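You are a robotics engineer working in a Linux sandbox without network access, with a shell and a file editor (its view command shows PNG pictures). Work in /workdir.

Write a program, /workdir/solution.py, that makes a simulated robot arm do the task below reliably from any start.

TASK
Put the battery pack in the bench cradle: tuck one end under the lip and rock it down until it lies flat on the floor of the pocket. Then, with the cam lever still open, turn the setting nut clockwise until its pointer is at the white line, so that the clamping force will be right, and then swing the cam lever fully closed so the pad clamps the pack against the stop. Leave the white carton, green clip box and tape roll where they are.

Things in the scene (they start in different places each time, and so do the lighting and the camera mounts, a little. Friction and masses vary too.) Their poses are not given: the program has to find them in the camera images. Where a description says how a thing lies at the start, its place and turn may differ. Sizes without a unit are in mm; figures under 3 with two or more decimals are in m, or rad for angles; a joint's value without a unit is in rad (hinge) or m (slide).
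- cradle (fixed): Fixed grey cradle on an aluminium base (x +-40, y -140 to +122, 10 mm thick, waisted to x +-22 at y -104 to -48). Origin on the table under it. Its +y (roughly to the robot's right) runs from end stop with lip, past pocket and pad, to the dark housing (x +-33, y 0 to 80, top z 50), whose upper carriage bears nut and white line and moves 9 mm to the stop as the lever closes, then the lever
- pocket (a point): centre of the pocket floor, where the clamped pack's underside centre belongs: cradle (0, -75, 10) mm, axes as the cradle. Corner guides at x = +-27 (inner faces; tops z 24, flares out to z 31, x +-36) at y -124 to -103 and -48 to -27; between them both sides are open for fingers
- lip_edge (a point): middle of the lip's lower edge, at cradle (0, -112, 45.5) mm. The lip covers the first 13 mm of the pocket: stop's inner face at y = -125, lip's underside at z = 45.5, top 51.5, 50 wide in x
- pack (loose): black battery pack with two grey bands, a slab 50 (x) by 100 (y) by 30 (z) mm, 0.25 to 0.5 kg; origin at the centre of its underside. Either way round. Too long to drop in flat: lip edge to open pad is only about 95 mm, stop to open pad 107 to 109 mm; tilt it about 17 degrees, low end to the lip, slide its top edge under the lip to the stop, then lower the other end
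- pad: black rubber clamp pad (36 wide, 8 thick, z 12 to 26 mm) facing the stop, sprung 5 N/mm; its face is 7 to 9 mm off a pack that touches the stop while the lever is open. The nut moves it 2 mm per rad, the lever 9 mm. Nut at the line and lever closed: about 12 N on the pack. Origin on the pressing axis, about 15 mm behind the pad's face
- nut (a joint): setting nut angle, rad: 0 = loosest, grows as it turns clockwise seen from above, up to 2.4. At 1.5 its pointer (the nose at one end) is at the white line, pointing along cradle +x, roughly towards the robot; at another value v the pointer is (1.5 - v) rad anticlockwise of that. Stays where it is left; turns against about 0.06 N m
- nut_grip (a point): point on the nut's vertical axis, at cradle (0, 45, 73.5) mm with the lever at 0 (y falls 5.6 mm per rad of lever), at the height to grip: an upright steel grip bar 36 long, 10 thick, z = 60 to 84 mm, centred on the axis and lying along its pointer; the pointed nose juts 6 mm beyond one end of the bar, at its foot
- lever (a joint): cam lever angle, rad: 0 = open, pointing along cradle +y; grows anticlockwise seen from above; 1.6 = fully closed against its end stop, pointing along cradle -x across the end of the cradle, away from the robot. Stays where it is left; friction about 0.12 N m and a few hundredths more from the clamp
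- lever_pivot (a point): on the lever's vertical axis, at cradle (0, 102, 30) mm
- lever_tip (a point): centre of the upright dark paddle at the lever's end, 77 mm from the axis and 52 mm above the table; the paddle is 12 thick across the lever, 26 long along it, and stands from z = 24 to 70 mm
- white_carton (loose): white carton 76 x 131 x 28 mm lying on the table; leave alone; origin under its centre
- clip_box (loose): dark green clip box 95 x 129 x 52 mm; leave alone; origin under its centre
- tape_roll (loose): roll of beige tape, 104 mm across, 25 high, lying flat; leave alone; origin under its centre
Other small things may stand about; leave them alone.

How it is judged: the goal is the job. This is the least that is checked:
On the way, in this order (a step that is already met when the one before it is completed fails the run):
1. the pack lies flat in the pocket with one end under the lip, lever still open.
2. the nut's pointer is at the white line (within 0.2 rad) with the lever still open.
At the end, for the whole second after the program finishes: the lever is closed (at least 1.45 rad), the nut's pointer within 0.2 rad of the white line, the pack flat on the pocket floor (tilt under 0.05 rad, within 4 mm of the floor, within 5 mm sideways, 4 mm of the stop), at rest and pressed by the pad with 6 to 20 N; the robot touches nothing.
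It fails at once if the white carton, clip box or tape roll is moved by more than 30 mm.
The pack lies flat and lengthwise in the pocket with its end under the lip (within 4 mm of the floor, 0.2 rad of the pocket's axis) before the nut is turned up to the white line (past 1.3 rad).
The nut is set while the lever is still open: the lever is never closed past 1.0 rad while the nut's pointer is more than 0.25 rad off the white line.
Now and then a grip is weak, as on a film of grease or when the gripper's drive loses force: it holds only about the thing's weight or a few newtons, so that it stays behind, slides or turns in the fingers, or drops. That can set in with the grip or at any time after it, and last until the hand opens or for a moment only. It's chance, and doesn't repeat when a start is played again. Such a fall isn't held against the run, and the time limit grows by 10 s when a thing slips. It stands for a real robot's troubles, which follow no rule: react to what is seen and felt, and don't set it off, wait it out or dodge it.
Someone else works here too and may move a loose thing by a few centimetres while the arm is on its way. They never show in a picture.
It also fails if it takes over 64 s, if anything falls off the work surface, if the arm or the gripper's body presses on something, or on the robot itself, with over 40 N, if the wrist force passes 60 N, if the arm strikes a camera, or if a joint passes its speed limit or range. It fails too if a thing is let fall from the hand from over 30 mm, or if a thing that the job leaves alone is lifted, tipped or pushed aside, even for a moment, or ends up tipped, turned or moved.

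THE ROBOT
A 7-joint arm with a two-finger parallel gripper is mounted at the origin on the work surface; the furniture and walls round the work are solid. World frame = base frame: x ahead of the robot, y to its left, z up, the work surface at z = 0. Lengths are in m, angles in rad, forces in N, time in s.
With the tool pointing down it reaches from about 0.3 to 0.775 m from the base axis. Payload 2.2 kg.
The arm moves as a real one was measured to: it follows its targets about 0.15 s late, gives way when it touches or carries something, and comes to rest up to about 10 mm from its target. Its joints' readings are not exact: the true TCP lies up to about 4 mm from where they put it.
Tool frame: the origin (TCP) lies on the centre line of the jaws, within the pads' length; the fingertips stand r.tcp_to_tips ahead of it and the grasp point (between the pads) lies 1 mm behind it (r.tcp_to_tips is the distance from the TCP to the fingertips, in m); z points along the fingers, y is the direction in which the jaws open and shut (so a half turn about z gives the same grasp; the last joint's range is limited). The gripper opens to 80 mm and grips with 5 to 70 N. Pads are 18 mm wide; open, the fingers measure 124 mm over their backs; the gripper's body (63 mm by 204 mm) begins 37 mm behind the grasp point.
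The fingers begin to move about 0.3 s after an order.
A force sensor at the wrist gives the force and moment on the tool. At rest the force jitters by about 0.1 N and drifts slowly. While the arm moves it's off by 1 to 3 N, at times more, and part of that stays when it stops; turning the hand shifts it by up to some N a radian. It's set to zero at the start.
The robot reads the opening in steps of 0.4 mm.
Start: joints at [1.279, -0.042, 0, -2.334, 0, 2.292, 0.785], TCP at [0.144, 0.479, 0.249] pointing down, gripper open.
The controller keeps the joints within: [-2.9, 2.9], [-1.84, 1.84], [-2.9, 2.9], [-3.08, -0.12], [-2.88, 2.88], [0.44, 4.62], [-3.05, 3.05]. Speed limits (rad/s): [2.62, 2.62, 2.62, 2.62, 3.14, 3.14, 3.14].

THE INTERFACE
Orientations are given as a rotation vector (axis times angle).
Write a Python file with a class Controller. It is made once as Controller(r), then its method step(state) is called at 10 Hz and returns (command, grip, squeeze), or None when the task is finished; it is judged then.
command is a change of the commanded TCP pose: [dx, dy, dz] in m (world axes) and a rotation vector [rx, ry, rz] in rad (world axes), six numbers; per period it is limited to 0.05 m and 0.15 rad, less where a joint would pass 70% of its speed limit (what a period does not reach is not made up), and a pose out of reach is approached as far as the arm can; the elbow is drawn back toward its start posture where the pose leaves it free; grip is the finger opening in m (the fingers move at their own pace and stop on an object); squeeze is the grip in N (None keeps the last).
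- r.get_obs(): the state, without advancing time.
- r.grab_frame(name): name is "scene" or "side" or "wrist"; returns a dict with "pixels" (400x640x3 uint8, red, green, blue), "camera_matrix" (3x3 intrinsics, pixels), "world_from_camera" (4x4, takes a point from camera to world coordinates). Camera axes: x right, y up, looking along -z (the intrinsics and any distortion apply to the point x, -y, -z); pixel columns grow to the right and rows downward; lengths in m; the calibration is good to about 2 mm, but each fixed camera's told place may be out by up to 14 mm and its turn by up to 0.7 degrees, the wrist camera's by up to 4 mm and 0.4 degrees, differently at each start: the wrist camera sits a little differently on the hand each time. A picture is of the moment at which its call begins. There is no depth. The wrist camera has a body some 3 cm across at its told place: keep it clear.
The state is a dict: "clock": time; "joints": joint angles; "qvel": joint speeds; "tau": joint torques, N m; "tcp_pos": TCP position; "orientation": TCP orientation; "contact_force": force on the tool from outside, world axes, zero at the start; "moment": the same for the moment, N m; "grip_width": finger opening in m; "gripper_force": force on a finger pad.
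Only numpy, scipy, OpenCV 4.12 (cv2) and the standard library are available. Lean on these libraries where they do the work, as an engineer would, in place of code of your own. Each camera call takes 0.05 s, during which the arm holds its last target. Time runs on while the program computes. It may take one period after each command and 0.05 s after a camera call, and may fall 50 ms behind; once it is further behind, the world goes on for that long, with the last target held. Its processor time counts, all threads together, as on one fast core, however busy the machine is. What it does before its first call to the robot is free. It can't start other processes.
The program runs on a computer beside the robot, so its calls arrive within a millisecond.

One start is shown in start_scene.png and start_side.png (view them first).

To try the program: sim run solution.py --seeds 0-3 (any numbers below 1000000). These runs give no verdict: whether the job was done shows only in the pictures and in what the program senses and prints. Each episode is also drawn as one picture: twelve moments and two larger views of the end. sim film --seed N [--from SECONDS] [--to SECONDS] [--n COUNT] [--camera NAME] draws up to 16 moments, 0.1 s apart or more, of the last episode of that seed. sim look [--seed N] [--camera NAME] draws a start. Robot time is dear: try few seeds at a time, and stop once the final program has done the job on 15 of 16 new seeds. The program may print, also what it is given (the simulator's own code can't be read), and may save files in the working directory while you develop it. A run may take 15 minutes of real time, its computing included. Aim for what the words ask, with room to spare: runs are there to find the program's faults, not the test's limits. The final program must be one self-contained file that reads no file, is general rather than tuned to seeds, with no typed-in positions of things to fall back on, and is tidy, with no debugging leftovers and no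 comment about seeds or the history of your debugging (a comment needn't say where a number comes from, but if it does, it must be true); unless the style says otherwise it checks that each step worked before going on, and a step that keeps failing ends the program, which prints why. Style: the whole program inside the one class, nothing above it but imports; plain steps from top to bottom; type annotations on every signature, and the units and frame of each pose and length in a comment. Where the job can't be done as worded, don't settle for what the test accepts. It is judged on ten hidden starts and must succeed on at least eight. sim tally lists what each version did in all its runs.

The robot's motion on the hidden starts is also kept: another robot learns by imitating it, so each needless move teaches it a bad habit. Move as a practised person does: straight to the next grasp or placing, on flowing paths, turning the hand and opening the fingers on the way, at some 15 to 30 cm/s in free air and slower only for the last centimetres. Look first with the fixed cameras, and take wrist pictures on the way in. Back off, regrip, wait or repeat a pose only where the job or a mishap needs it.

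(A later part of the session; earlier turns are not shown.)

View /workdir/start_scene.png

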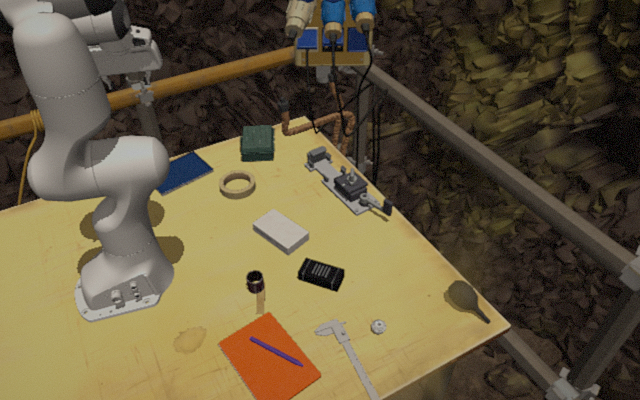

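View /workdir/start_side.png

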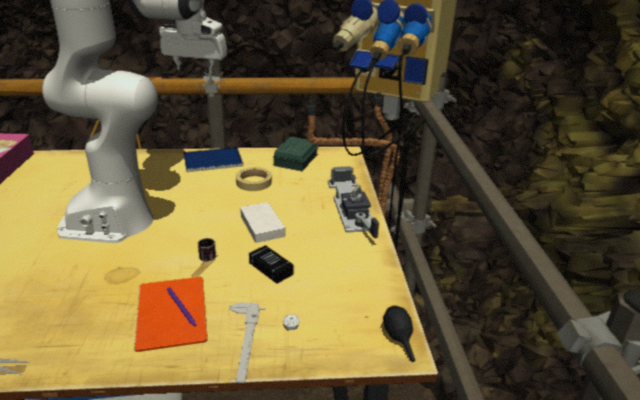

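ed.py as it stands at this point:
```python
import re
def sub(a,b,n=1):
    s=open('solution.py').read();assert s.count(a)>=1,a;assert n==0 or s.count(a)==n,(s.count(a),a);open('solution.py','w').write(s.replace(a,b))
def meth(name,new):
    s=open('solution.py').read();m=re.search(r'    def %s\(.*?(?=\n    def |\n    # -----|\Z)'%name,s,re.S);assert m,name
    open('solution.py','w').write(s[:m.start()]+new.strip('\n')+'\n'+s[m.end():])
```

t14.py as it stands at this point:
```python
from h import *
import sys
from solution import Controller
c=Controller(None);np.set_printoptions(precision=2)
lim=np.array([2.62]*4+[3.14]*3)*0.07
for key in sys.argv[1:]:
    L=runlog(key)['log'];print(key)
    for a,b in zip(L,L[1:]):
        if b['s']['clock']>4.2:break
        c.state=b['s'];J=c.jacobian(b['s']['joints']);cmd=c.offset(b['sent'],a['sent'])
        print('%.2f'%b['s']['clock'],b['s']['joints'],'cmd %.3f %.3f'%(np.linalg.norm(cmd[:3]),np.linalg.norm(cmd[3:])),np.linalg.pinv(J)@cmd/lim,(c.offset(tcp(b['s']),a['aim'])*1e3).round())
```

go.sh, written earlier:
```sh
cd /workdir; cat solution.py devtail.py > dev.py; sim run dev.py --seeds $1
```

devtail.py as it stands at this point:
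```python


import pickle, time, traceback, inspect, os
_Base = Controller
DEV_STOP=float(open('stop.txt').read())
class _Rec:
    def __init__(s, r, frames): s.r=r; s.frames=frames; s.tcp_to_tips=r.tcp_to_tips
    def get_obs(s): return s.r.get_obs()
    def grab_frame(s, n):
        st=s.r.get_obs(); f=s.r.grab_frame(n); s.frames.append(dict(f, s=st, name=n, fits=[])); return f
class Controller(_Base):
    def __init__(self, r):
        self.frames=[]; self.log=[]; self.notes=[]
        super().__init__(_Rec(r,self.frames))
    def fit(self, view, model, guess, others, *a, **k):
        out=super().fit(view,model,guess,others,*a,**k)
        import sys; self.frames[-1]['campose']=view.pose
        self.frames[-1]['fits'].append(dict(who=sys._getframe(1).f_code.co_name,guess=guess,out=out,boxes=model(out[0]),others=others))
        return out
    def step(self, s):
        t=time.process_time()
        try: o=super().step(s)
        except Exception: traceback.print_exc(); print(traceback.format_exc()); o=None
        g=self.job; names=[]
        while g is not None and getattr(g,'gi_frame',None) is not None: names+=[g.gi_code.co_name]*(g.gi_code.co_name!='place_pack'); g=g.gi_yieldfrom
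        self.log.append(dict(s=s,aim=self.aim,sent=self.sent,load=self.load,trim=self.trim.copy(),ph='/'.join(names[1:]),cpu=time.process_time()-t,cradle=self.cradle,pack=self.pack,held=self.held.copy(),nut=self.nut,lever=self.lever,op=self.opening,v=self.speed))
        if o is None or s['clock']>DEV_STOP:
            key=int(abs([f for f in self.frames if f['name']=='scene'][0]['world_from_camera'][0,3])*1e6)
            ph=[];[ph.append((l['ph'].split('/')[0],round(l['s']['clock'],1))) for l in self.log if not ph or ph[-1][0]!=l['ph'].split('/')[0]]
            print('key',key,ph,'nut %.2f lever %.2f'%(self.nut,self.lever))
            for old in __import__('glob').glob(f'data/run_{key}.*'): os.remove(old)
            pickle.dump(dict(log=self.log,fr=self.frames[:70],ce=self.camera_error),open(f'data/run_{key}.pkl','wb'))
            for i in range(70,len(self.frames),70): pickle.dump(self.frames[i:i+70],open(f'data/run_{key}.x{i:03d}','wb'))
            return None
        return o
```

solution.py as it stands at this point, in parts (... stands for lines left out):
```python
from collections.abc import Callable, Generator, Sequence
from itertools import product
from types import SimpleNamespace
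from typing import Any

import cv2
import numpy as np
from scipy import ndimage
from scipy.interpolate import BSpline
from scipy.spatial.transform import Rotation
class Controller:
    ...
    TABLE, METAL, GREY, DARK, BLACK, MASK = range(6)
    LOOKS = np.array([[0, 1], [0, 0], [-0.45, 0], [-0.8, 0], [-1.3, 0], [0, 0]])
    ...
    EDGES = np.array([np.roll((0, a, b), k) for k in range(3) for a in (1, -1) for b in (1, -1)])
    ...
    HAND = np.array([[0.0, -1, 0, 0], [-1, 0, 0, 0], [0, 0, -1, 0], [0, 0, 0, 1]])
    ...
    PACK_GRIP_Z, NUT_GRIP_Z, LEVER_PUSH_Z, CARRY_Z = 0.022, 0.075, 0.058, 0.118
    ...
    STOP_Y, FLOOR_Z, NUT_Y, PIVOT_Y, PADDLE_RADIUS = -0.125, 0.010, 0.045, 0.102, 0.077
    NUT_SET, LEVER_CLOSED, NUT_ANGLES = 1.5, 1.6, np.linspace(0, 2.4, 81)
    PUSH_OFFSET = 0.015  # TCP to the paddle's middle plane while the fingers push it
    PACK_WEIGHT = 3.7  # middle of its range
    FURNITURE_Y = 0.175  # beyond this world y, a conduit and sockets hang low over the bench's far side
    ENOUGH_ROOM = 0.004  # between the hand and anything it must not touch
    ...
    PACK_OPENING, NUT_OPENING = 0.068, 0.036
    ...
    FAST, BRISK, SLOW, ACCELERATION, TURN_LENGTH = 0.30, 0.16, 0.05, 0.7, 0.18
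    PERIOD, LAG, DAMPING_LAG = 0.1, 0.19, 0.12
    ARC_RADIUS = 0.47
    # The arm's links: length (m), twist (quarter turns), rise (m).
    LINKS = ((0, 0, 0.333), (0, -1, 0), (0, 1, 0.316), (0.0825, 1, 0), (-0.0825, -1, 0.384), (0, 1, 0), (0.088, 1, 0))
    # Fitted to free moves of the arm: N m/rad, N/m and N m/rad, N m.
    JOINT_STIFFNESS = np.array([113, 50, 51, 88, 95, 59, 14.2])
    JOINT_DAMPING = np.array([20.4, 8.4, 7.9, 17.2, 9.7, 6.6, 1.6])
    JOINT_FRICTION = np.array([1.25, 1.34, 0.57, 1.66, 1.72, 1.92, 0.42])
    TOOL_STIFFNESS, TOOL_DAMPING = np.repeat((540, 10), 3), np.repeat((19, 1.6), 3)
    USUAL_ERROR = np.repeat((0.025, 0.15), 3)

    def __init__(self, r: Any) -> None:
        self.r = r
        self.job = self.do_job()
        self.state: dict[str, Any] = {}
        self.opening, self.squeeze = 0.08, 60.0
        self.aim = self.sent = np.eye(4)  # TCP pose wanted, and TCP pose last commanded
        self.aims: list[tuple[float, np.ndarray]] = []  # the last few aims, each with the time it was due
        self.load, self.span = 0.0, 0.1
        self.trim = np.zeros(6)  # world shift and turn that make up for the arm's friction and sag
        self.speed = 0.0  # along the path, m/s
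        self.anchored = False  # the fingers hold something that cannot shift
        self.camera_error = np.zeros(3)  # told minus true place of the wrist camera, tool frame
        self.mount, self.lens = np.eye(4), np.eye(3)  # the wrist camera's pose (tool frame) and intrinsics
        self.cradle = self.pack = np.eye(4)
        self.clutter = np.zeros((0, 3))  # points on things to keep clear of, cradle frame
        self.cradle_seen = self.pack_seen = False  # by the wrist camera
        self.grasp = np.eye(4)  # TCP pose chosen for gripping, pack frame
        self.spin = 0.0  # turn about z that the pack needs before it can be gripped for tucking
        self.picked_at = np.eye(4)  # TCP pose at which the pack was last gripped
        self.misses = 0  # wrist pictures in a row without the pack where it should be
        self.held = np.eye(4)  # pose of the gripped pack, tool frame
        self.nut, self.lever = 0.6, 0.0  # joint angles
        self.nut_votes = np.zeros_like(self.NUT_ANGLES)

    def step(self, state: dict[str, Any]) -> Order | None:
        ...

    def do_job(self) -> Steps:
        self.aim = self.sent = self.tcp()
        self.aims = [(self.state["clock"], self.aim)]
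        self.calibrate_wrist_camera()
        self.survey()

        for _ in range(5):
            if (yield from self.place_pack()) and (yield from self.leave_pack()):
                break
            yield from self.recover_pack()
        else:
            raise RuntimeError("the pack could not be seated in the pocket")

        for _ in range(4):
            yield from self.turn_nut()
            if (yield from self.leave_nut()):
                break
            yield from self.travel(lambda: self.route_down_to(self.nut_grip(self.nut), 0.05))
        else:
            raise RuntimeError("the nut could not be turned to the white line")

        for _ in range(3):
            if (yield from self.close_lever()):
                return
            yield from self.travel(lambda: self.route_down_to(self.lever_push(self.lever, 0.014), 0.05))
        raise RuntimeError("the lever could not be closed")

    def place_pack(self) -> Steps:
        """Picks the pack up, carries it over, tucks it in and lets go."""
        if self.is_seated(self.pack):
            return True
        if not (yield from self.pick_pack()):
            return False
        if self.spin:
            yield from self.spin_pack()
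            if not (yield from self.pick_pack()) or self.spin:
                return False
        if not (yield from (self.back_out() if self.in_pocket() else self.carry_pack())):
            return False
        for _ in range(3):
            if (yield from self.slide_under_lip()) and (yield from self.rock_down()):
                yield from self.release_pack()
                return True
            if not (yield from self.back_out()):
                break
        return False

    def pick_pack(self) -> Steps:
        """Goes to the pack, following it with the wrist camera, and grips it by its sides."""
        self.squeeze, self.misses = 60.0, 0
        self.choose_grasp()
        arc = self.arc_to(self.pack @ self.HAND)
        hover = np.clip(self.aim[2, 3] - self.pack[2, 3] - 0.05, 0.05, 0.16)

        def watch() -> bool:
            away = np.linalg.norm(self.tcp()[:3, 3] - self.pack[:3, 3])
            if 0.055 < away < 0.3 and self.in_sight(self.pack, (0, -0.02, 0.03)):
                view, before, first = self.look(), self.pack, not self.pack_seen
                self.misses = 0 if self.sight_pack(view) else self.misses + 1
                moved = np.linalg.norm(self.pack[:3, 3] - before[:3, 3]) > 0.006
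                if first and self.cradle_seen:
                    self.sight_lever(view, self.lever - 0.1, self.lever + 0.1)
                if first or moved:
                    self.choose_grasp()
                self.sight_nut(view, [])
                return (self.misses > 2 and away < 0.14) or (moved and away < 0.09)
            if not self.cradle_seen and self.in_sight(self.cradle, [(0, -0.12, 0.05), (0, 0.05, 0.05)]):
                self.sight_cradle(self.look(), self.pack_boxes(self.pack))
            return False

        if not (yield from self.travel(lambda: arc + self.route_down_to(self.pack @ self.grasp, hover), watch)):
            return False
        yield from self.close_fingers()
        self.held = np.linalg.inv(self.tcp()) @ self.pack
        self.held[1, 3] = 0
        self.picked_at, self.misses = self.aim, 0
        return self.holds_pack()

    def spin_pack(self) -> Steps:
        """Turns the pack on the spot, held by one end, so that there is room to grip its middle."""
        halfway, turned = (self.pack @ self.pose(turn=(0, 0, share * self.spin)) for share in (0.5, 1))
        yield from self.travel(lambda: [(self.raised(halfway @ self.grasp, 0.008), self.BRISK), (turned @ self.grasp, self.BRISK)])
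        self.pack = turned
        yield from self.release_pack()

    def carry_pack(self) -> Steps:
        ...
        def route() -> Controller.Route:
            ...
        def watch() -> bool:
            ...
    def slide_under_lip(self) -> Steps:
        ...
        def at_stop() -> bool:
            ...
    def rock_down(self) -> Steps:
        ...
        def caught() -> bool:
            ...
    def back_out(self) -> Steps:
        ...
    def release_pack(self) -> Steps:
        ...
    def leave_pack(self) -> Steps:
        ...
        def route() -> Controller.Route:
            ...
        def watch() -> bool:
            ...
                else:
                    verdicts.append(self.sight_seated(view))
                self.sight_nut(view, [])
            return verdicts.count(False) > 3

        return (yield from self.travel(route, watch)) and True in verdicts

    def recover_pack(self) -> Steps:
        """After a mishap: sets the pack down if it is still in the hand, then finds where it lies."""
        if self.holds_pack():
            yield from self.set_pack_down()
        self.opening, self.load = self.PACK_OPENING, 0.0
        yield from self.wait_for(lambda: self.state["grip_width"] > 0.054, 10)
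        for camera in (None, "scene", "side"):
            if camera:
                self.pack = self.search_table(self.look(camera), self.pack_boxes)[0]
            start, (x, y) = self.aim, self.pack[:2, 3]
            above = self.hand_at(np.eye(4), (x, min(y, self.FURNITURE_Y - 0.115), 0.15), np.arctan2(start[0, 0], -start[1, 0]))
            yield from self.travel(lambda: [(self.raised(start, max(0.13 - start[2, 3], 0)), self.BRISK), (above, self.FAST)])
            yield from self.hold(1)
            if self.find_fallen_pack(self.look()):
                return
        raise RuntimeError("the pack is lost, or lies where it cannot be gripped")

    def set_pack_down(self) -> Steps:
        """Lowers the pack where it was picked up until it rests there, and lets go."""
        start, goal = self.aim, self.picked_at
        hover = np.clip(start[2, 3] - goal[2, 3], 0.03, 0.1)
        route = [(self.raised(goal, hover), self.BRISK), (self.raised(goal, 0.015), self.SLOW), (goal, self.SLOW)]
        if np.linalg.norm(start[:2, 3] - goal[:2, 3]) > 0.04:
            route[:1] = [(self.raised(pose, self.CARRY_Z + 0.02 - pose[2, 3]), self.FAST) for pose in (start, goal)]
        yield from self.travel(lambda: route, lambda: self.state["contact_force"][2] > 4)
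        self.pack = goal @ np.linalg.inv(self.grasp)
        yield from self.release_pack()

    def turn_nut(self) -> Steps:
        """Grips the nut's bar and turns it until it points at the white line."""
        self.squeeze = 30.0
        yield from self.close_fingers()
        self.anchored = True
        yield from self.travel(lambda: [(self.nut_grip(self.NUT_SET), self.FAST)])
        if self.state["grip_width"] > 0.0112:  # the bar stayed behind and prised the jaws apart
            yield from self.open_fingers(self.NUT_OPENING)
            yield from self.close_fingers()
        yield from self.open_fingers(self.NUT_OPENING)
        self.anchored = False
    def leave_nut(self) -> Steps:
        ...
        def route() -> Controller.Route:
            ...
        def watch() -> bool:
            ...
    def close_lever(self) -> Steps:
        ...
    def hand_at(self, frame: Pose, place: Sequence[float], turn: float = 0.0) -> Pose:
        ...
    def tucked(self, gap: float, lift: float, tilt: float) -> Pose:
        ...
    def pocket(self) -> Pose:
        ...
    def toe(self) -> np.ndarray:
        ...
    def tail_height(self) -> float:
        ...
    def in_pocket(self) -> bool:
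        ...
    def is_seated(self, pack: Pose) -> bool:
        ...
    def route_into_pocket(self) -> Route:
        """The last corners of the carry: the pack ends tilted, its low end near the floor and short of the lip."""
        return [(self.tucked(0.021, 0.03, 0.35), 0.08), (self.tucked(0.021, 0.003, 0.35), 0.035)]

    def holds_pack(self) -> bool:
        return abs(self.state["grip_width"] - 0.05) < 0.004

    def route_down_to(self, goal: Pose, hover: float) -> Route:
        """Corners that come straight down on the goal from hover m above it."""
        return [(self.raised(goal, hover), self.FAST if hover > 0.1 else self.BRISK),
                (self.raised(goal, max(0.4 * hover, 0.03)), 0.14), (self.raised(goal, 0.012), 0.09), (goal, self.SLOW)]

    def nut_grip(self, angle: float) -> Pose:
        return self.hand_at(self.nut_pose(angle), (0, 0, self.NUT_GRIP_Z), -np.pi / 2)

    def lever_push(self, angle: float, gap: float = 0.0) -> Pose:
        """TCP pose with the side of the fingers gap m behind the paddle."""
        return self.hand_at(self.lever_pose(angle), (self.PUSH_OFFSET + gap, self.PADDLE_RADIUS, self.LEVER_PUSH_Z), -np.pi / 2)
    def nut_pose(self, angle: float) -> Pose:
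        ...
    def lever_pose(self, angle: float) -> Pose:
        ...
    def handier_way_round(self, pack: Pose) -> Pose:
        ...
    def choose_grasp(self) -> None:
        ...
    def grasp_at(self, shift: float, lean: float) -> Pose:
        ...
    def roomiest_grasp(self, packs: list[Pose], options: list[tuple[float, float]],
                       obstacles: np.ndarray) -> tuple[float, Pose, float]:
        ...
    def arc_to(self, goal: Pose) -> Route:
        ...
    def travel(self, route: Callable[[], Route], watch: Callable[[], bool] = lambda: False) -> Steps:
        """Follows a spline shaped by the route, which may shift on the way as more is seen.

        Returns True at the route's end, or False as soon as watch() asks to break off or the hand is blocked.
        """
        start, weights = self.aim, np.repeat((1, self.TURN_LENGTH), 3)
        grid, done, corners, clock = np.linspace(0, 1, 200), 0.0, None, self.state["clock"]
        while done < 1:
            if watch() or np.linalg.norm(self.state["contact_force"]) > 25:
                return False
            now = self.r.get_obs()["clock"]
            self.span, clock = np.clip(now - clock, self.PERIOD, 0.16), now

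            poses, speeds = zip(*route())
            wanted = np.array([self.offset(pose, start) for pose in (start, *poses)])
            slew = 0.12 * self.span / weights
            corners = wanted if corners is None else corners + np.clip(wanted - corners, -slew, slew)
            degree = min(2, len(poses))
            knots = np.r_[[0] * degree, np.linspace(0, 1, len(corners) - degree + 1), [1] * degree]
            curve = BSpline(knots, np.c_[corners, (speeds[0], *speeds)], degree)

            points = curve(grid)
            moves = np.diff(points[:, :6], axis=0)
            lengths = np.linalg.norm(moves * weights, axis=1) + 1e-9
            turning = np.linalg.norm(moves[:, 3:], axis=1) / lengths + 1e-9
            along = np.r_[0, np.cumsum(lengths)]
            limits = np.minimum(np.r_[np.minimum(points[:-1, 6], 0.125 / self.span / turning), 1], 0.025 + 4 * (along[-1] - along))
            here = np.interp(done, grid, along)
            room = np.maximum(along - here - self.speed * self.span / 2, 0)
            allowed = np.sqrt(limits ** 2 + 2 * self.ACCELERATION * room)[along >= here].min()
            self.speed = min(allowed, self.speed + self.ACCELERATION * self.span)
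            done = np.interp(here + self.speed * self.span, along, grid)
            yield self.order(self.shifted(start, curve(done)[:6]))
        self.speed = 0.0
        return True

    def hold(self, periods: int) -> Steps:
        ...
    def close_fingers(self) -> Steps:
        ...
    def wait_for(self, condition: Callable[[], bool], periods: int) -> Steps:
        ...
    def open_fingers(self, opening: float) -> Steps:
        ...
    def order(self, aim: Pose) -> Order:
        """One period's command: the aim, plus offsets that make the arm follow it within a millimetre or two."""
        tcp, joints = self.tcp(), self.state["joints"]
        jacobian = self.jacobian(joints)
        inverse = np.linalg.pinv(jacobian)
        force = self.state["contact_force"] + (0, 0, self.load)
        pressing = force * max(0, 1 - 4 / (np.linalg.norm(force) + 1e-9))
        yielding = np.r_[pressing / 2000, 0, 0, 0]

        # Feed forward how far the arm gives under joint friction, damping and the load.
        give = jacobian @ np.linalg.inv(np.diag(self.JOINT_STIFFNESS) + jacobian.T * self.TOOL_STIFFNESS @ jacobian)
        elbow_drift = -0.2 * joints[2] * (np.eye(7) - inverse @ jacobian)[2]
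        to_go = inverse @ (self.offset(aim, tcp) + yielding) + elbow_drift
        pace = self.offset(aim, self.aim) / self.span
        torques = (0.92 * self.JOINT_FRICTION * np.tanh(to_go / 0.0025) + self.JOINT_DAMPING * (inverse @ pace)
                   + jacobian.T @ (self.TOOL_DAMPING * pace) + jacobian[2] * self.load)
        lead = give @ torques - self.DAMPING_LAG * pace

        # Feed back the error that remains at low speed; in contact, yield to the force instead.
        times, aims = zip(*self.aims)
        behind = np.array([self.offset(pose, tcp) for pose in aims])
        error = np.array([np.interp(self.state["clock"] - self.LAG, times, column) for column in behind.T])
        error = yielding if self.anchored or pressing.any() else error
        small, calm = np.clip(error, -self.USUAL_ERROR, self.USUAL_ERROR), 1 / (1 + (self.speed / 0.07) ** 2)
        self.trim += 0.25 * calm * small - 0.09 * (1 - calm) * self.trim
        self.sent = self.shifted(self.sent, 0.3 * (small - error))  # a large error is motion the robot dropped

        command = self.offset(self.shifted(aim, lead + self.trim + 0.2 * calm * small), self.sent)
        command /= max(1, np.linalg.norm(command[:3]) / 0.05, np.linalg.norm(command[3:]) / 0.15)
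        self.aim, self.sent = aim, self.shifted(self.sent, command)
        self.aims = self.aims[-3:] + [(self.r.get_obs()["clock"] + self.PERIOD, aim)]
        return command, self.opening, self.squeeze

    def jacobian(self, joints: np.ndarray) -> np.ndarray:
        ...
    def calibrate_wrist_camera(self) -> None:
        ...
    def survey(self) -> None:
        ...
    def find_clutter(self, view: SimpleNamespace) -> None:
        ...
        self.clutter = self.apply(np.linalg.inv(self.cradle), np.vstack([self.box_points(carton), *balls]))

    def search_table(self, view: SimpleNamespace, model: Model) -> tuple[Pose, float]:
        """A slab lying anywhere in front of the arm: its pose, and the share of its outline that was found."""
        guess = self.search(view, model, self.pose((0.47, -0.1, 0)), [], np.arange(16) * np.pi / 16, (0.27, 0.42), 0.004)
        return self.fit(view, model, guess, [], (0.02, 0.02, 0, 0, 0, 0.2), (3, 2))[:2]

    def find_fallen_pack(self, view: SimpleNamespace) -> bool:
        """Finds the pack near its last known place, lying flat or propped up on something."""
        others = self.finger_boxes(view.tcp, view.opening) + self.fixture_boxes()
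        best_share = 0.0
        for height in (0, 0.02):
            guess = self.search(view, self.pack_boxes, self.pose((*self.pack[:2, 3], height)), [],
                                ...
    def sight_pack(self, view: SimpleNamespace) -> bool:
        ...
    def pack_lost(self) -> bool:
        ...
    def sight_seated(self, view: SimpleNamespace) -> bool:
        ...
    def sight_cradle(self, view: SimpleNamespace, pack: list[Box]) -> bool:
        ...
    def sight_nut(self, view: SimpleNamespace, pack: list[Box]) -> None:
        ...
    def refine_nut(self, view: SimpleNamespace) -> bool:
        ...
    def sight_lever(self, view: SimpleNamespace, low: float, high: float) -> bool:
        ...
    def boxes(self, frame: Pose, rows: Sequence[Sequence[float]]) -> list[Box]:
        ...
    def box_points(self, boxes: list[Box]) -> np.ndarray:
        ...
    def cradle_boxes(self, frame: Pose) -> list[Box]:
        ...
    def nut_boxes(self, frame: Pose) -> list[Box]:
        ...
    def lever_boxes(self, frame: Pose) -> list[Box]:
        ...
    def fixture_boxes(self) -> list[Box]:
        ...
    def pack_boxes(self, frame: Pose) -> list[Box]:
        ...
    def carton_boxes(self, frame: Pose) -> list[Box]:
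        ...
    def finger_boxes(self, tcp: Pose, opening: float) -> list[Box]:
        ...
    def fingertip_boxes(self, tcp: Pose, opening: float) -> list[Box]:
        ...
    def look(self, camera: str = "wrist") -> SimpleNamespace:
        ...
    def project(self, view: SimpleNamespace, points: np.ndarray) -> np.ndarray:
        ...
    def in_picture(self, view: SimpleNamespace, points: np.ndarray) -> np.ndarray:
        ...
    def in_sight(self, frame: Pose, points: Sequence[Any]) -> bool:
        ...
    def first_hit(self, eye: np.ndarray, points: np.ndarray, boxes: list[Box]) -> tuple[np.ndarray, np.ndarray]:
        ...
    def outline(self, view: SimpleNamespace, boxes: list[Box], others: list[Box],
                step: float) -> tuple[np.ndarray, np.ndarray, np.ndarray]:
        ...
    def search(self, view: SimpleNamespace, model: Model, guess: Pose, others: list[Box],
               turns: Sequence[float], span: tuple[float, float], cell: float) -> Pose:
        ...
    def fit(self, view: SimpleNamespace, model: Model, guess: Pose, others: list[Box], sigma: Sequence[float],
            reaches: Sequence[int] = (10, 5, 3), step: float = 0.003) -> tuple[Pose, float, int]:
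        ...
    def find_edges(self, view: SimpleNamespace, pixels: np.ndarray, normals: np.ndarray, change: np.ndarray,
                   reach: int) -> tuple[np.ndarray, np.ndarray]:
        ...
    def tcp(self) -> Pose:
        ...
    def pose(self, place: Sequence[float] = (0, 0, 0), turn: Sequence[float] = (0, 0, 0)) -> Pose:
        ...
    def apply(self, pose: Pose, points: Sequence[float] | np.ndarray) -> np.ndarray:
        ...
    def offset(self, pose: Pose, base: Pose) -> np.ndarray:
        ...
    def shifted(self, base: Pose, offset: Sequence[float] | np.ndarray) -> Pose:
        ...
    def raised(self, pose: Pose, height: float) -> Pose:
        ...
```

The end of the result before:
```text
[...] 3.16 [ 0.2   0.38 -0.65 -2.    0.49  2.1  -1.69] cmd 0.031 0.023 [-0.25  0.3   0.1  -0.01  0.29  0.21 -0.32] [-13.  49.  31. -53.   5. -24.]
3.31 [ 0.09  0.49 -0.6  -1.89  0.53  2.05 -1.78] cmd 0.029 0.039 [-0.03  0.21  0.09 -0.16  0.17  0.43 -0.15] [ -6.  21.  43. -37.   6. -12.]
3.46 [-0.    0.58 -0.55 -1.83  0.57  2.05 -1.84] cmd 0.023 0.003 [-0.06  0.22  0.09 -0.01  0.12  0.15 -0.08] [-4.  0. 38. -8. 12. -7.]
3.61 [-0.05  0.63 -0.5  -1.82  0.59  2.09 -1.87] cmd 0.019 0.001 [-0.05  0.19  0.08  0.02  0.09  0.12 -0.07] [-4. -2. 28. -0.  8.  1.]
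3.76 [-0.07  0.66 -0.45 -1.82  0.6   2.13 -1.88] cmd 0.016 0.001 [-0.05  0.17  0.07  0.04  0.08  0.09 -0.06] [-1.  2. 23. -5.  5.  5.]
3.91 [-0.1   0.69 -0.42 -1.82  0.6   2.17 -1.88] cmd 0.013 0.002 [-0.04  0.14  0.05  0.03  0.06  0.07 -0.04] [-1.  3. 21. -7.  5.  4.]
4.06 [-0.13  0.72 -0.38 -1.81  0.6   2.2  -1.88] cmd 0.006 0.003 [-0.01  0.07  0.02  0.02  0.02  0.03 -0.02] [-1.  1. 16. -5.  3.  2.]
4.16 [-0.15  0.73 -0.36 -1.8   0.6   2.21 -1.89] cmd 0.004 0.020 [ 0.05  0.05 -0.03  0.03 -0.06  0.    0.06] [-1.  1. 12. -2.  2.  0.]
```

```bash
cd /workdir && cat > e11.py <<'E'
from ed import *
sub("""    USUAL_ERROR = np.repeat((0.025, 0.15), 3)
""","""    USUAL_ERROR = np.repeat((0.025, 0.15), 3)  # how far the moving TCP may be off its path, m and rad
    JOINT_STEPS = 0.07 * np.repeat((2.62, 3.14), (4, 3))  # the most a joint may be sent in one period
""")
sub("""        start, weights = self.aim, np.repeat((1, self.TURN_LENGTH), 3)
        grid, done, corners, clock = np.linspace(0, 1, 200), 0.0, None, self.state["clock"]
        while done < 1:
            if watch() or np.linalg.norm(self.state["contact_force"]) > 25:
                return False
""","""        start, weights = self.aim, np.repeat((1, self.TURN_LENGTH), 3)
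        grid, done, corners, clock = np.linspace(0, 1, 200), 0.0, None, self.state["clock"]
        most_force = max(18, np.linalg.norm(self.state["contact_force"]) + 8)
        while done < 1:
            if np.linalg.norm(self.state["contact_force"]) > most_force:
                self.aim, self.speed = self.tcp(), 0.0
                return False
            if watch():
                return False
""")
sub("""            turning = np.linalg.norm(moves[:, 3:], axis=1) / lengths + 1e-9
            along = np.r_[0, np.cumsum(lengths)]
            limits = np.minimum(np.r_[np.minimum(points[:-1, 6], 0.125 / self.span / turning), 1], 0.025 + 4 * (along[-1] - along))
""","""            joint_moves = moves @ np.linalg.pinv(self.jacobian(self.state["joints"])).T
            periods = np.maximum(np.linalg.norm(moves[:, 3:], axis=1) / 0.125, np.abs(joint_moves / self.JOINT_STEPS).max(1) / 0.75)
            along = np.r_[0, np.cumsum(lengths)]
            limits = np.r_[np.minimum(points[:-1, 6], lengths / (periods * self.span + 1e-9)), 1]
            limits = np.minimum(limits, 0.025 + 4 * (along[-1] - along))
""")
sub("""        command /= max(1, np.linalg.norm(command[:3]) / 0.05, np.linalg.norm(command[3:]) / 0.15)
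""","""        command /= max(1, np.linalg.norm(command[:3]) / 0.05, np.linalg.norm(command[3:]) / 0.15,
                       np.abs(inverse @ command / self.JOINT_STEPS).max() / 0.92)
""")
sub("""            yield from self.spin_pack()
            if not (yield from self.pick_pack()) or self.spin:
                return False
""","""            yield from self.spin_pack()
            return False
""")
sub("for _ in range(5):\n            if (yield from self.place","for _ in range(6):\n            if (yield from self.place")
sub("""        arc = self.arc_to(self.pack @ self.HAND)
        hover = np.clip(self.aim[2, 3] - self.pack[2, 3] - 0.05, 0.05, 0.16)
""","""        start = self.aim
        x, y, height = self.apply(np.linalg.inv(self.pack), start[:3, 3]) - self.grasp[:3, 3]  # pack frame
        if abs(x) < 0.006 and abs(start[:3, 1] @ self.pack[:3, 1]) < 0.1 and height < 0.1:  # the jaws are lined up
            approach, hover = [], max(height, 0.5 * abs(y))
        elif start[2, 3] < self.CARRY_Z:
            approach, hover = [(self.raised(start, self.CARRY_Z - start[2, 3]), self.BRISK)], 0.11
        else:
            approach, hover = self.arc_to(self.pack @ self.HAND), np.clip(height - 0.03, 0.09, 0.16)
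""")
sub("lambda: arc + self.route_down_to","lambda: approach + self.route_down_to")
sub("self.picked_at, self.misses = self.aim, 0","self.picked_from, self.misses = self.pack, 0")
sub("self.picked_at = np.eye(4)  # TCP pose at which the pack was last gripped","self.picked_from = np.eye(4)  # where the pack lay when it was last gripped")
meth('route_down_to','''
    def route_down_to(self, goal: Pose, hover: float) -> Route:
        """Corners that come straight down on the goal from hover m above it."""
        corners = ((hover, self.FAST if hover > 0.1 else self.BRISK), (max(0.4 * hover, 0.03), 0.14), (0.012, 0.09), (0, self.SLOW))
        return [(self.raised(goal, min(height, hover)), speed) for height, speed in corners]
''')
meth('recover_pack','''
    def recover_pack(self) -> Steps:
        """Makes ready for a new grip: sets the pack down if it is still in the hand, then finds where it lies."""
        if self.holds_pack():
            yield from self.set_pack_down()
        self.opening, self.load = self.PACK_OPENING, 0.0
        yield from self.wait_for(lambda: self.state["grip_width"] > 0.056, 12)
        if self.find_fallen_pack(self.look(), 0.85):
            return
        for camera in ("wrist", "scene", "side"):
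            if camera != "wrist":
                self.pack = self.search_table(self.look(camera), self.pack_boxes)[0]
            start, (x, y) = self.aim, self.pack[:2, 3]
            above = self.hand_at(np.eye(4), (x, min(y, self.FURNITURE_Y - 0.115), 0.15), np.arctan2(start[0, 0], -start[1, 0]))
            yield from self.travel(lambda: [(self.raised(start, max(0.13 - start[2, 3], 0)), self.BRISK), (above, self.FAST)])
            yield from self.hold(1)
            if self.find_fallen_pack(self.look(), 0.65):
                return
        raise RuntimeError("the pack is lost, or lies where it cannot be gripped")
''')
meth('set_pack_down','''
    def set_pack_down(self) -> Steps:
        """Stops, lowers the pack to where it was picked up, and lets go."""
        if (yield from self.wait_for(lambda: not self.holds_pack(), 3)):
            return
        self.sight_held(self.look())
        start, goal = self.aim, self.picked_from @ np.linalg.inv(self.held)
        height = start[2, 3] - goal[2, 3]
        if np.linalg.norm(start[:2, 3] - goal[:2, 3]) > 0.04:
            height = self.CARRY_Z + 0.02 - goal[2, 3]
            route = [(self.raised(start, self.CARRY_Z + 0.02 - start[2, 3]), self.BRISK), *self.route_down_to(goal, height)]
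        else:
            route = self.route_down_to(goal, max(height, 0))
        yield from self.travel(lambda: route, lambda: self.state["contact_force"][2] > 4 or not self.holds_pack())
        self.pack = self.tcp() @ self.held
        yield from self.release_pack()
''')
meth('pack_lost','''
    def sight_held(self, view: SimpleNamespace) -> None:
        """Updates the pose of the pack in the fingers."""
        others = self.finger_boxes(view.tcp, view.opening) + self.cradle_boxes(self.cradle)[3:5]
        pack, share, count = self.fit(view, self.pack_boxes, view.tcp @ self.held, others,
                                      (0.0005, 0.003, 0.003, 0.05, 0.0005, 0.005), (16, 5, 3), 0.002)
        self.misses = 0 if share > 0.6 else self.misses + 1
        if share > 0.7 and count > 60:
            self.pack, self.held = pack, np.linalg.inv(view.tcp) @ pack

    def pack_lost(self) -> bool:
        """Takes a picture on the carry; True if the pack is gone or no longer held well enough to tuck."""
        view = self.look()
        self.sight_held(view)
        boxes = self.pack_boxes(view.tcp @ self.held)
        self.sight_cradle(view, boxes)
        self.sight_nut(view, boxes)
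        grip = np.linalg.inv(self.held)  # pack frame
        return self.misses > 1 or not self.holds_pack() or grip[2, 3] > 0.032 or abs(self.offset(grip, self.grasp)[3]) > 0.2
''')
meth('find_fallen_pack','''
    def find_fallen_pack(self, view: SimpleNamespace, least_share: float) -> bool:
        """Finds the pack at or near its last known place, lying flat or propped up on something."""
        def guesses() -> Iterator[Controller.Pose]:
            yield self.pack
            for height in (0, 0.02):
                flat = self.search(view, self.pack_boxes, self.pose((*self.pack[:2, 3], height)), [],
                                   np.arange(16) * np.pi / 16, (0.12, 0.12), 0.003)
                for tilt in ((0, 0, 0), (0.3, 0, 0), (-0.3, 0, 0), (0, 0.4, 0), (0, -0.4, 0)):
                    yield flat @ self.pose(turn=tilt)

        others = self.finger_boxes(view.tcp, view.opening) + self.fixture_boxes()
        best_share, best = 0.0, self.pack
        for guess in guesses():
            pack, share, count = self.fit(view, self.pack_boxes, guess, others, (0.01, 0.01, 0.015, 0.3, 0.3, 0.2), (20, 12, 6, 3))
            if count > 40 and share > best_share:
                best_share, best = share, pack
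            if best_share > 0.92:
                break
        if best_share < least_share or best[2, 2] < 0.75:
            return False
        self.pack, self.pack_seen = self.handier_way_round(best), True
        return True
''')
sub("Generator, Sequence","Generator, Iterator, Sequence")
sub("""        self.pack = turned
        yield""","""        self.pack = turned
        yield""")
sub("sys._getframe","sys._getframe") if False else None
E
python3 e11.py; sed -i "s/'lost' in q/'held' in q/" an.py; bash go.sh 22,23,4 2>&1 | tail -30; python3 t14.py 11489 | tail -22
```

```text
seed 22: ran (23.3 s)
  peaks (forces smoothed over 0.04 s; joint_speed as a share of its limit): {'wrist_N': 7.51, 'joint_speed': 0.43}
  printed:
    key 26511 [('pick_pack', 0.0), ('spin_pack', 5.2), ('recover_pack', 6.3), ('pick_pack', 6.5), ('carry_pack', 7.8), ('slide_under_lip', 10.7), ('rock_down', 11.7), ('release_pack', 12.8), ('leave_pack', 13.2), ('turn_nut', 15.1), ('leave_nut', 17.6), ('close_lever', 19.1), ('', 21.9)] nut 1.50 lever 1.61
seed 23: ran (20.93 s, 0.08 s of it while the program computed)
  peaks (forces smoothed over 0.04 s; joint_speed as a share of its limit): {'wrist_N': 58.58, 'joint_speed': 0.53}; upsets: ['pack was moved 27 mm at 2.5 s']
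  printed:
    key 11489 [('pick_pack', 0.0), ('carry_pack', 5.0), ('slide_under_lip', 8.0), ('rock_down', 8.9), ('release_pack', 10.1), ('leave_pack', 10.5), ('turn_nut', 12.6), ('leave_nut', 15.2), ('close_lever', 16.8), ('', 19.6)] nut 1.55 lever 1.61
seed 4: ran (20.15 s, 0.05 s of it while the program computed)
  peaks (forces smoothed over 0.04 s; joint_speed as a share of its limit): {'wrist_N': 8.9, 'joint_speed': 0.43}
  printed:
    key 7670 [('pick_pack', 0.0), ('carry_pack', 4.8), ('slide_under_lip', 7.7), ('rock_down', 8.6), ('release_pack', 9.8), ('leave_pack', 10.2), ('turn_nut', 12.1), ('leave_nut', 14.4), ('close_lever', 16.1), ('', 18.8)] nut 1.49 lever 1.58
seed 4 drawn, picture: /workdir/pics/film_58_4.png
seed 22 drawn, picture: /workdir/pics/film_58_22.png
seed 23 drawn, picture: /workdir/pics/film_58_23.png
3 run
1.53 [ 0.91 -0.2  -0.31 -2.52 -0.08  2.33  0.46] cmd 0.029 0.029 [-0.17 -0.03 -0.18 -0.05 -0.06  0.02 -0.12] [-29.  41.   3.   7.   1.  49.]
1.63 [ 0.87 -0.2  -0.34 -2.52 -0.08  2.33  0.43] cmd 0.029 0.028 [-0.17 -0.01 -0.18 -0.06 -0.06  0.04 -0.12] [-26.  43.   4.  10.   1.  49.]
1.73 [ 0.83 -0.2  -0.36 -2.52 -0.08  2.34  0.4 ] cmd 0.029 0.028 [-0.18 -0.03 -0.19 -0.08 -0.06  0.07 -0.13] [-24.  46.   5.  11.  -0.  50.]
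1.83 [ 0.78 -0.2  -0.38 -2.52 -0.09  2.34  0.37] cmd 0.030 0.029 [-0.18 -0.04 -0.19 -0.1  -0.05  0.11 -0.14] [-23.  49.   6.   8.   3.  50.]
1.93 [ 0.74 -0.2  -0.4  -2.53 -0.09  2.35  0.33] cmd 0.029 0.032 [-0.18 -0.06 -0.2  -0.12 -0.04  0.15 -0.15] [-21.  50.   6.   2.  10.  49.]
2.03 [ 0.7  -0.2  -0.43 -2.54 -0.09  2.37  0.29] cmd 0.029 0.037 [-0.17 -0.07 -0.21 -0.14 -0.02  0.18 -0.18] [-19.  50.   6.  -5.  19.  48.]
2.13 [ 0.65 -0.19 -0.45 -2.54 -0.09  2.4   0.25] cmd 0.028 0.060 [-0.15 -0.07 -0.26 -0.15  0.13  0.21 -0.24] [-17.  50.   6. -16.  28.  49.]
2.23 [ 0.61 -0.19 -0.48 -2.55 -0.09  2.43  0.21] cmd 0.029 0.046 [-0.16 -0.05 -0.23 -0.16  0.03  0.26 -0.23] [-14.  50.   6. -31.  36.  51.]
2.33 [ 0.57 -0.18 -0.51 -2.57 -0.07  2.47  0.15] cmd 0.029 0.049 [-0.14 -0.03 -0.25 -0.15  0.08  0.28 -0.27] [-12.  50.   6. -37.  48.  47.]
2.43 [ 0.53 -0.18 -0.54 -2.58 -0.03  2.51  0.08] cmd 0.028 0.054 [-0.11 -0.03 -0.27 -0.15  0.15  0.3  -0.34] [-10.  50.   7. -36.  59.  44.]
2.53 [ 0.5  -0.17 -0.58 -2.59  0.03  2.56 -0.01] cmd 0.047 0.041 [-0.21  0.05 -0.36 -0.02  0.09  0.05 -0.37] [ -9.  50.   7. -37.  68.  43.]
2.68 [ 0.47 -0.16 -0.63 -2.61  0.14  2.63 -0.16] cmd 0.045 0.085 [-0.21  0.25 -0.31  0.31 -0.01 -0.45 -0.21] [-0. 61.  8. -9. 18. 52.]
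2.83 [ 0.44 -0.13 -0.69 -2.6   0.22  2.65 -0.28] cmd 0.042 0.043 [-0.08  0.41 -0.3   0.17  0.16  0.03 -0.36] [  4.  64.  12.  13. -41.  57.]
2.98 [ 0.39 -0.09 -0.73 -2.57  0.24  2.62 -0.35] cmd 0.017 0.092 [ 0.19  0.24 -0.24 -0.09  0.92  0.5  -0.85] [  0.  55.  22.  32. -39.  43.]
3.13 [ 0.34 -0.02 -0.74 -2.52  0.29  2.6  -0.43] cmd 0.014 0.075 [ 0.05  0.27 -0.03  0.    0.92  0.3  -0.76] [-17.  23.  29. -51. 116.  21.]
3.28 [ 0.32  0.06 -0.73 -2.49  0.47  2.61 -0.58] cmd 0.013 0.062 [-0.13  0.29  0.14  0.08  0.92  0.12 -0.76] [-31.  16.  33. -93. 233.  36.]
3.43 [ 0.27  0.12 -0.68 -2.47  0.68  2.64 -0.75] cmd 0.017 0.052 [-0.22  0.35  0.25  0.12  0.92  0.05 -0.76] [ -24.   15.   45. -135.  225.   34.]
3.58 [ 0.21  0.17 -0.61 -2.44  0.87  2.64 -0.91] cmd 0.020 0.045 [-0.26  0.39  0.28  0.15  0.88 -0.   -0.74] [ -18.   12.   60. -108.  171.   29.]
3.73 [ 0.13  0.22 -0.54 -2.42  1.03  2.64 -1.06] cmd 0.023 0.050 [-0.28  0.4   0.26  0.19  0.83 -0.13 -0.71] [-14.   7.  67. -85. 122.  23.]
3.88 [ 0.06  0.27 -0.47 -2.39  1.19  2.64 -1.2 ] cmd 0.028 0.045 [-0.29  0.47  0.26  0.22  0.82 -0.14 -0.72] [-10.   5.  66. -69.  83.  15.]
4.03 [-0.01  0.35 -0.41 -2.36  1.33  2.63 -1.33] cmd 0.038 0.044 [-0.3   0.6   0.27  0.28  0.87 -0.16 -0.78] [ -9.   4.  54. -46.  57.  10.]
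4.18 [-0.08  0.44 -0.35 -2.31  1.47  2.59 -1.46] cmd 0.016 0.012 [-0.09  0.25  0.09  0.12  0.31 -0.02 -0.28] [ -7.   3.  32. -12.  31.   9.]
```

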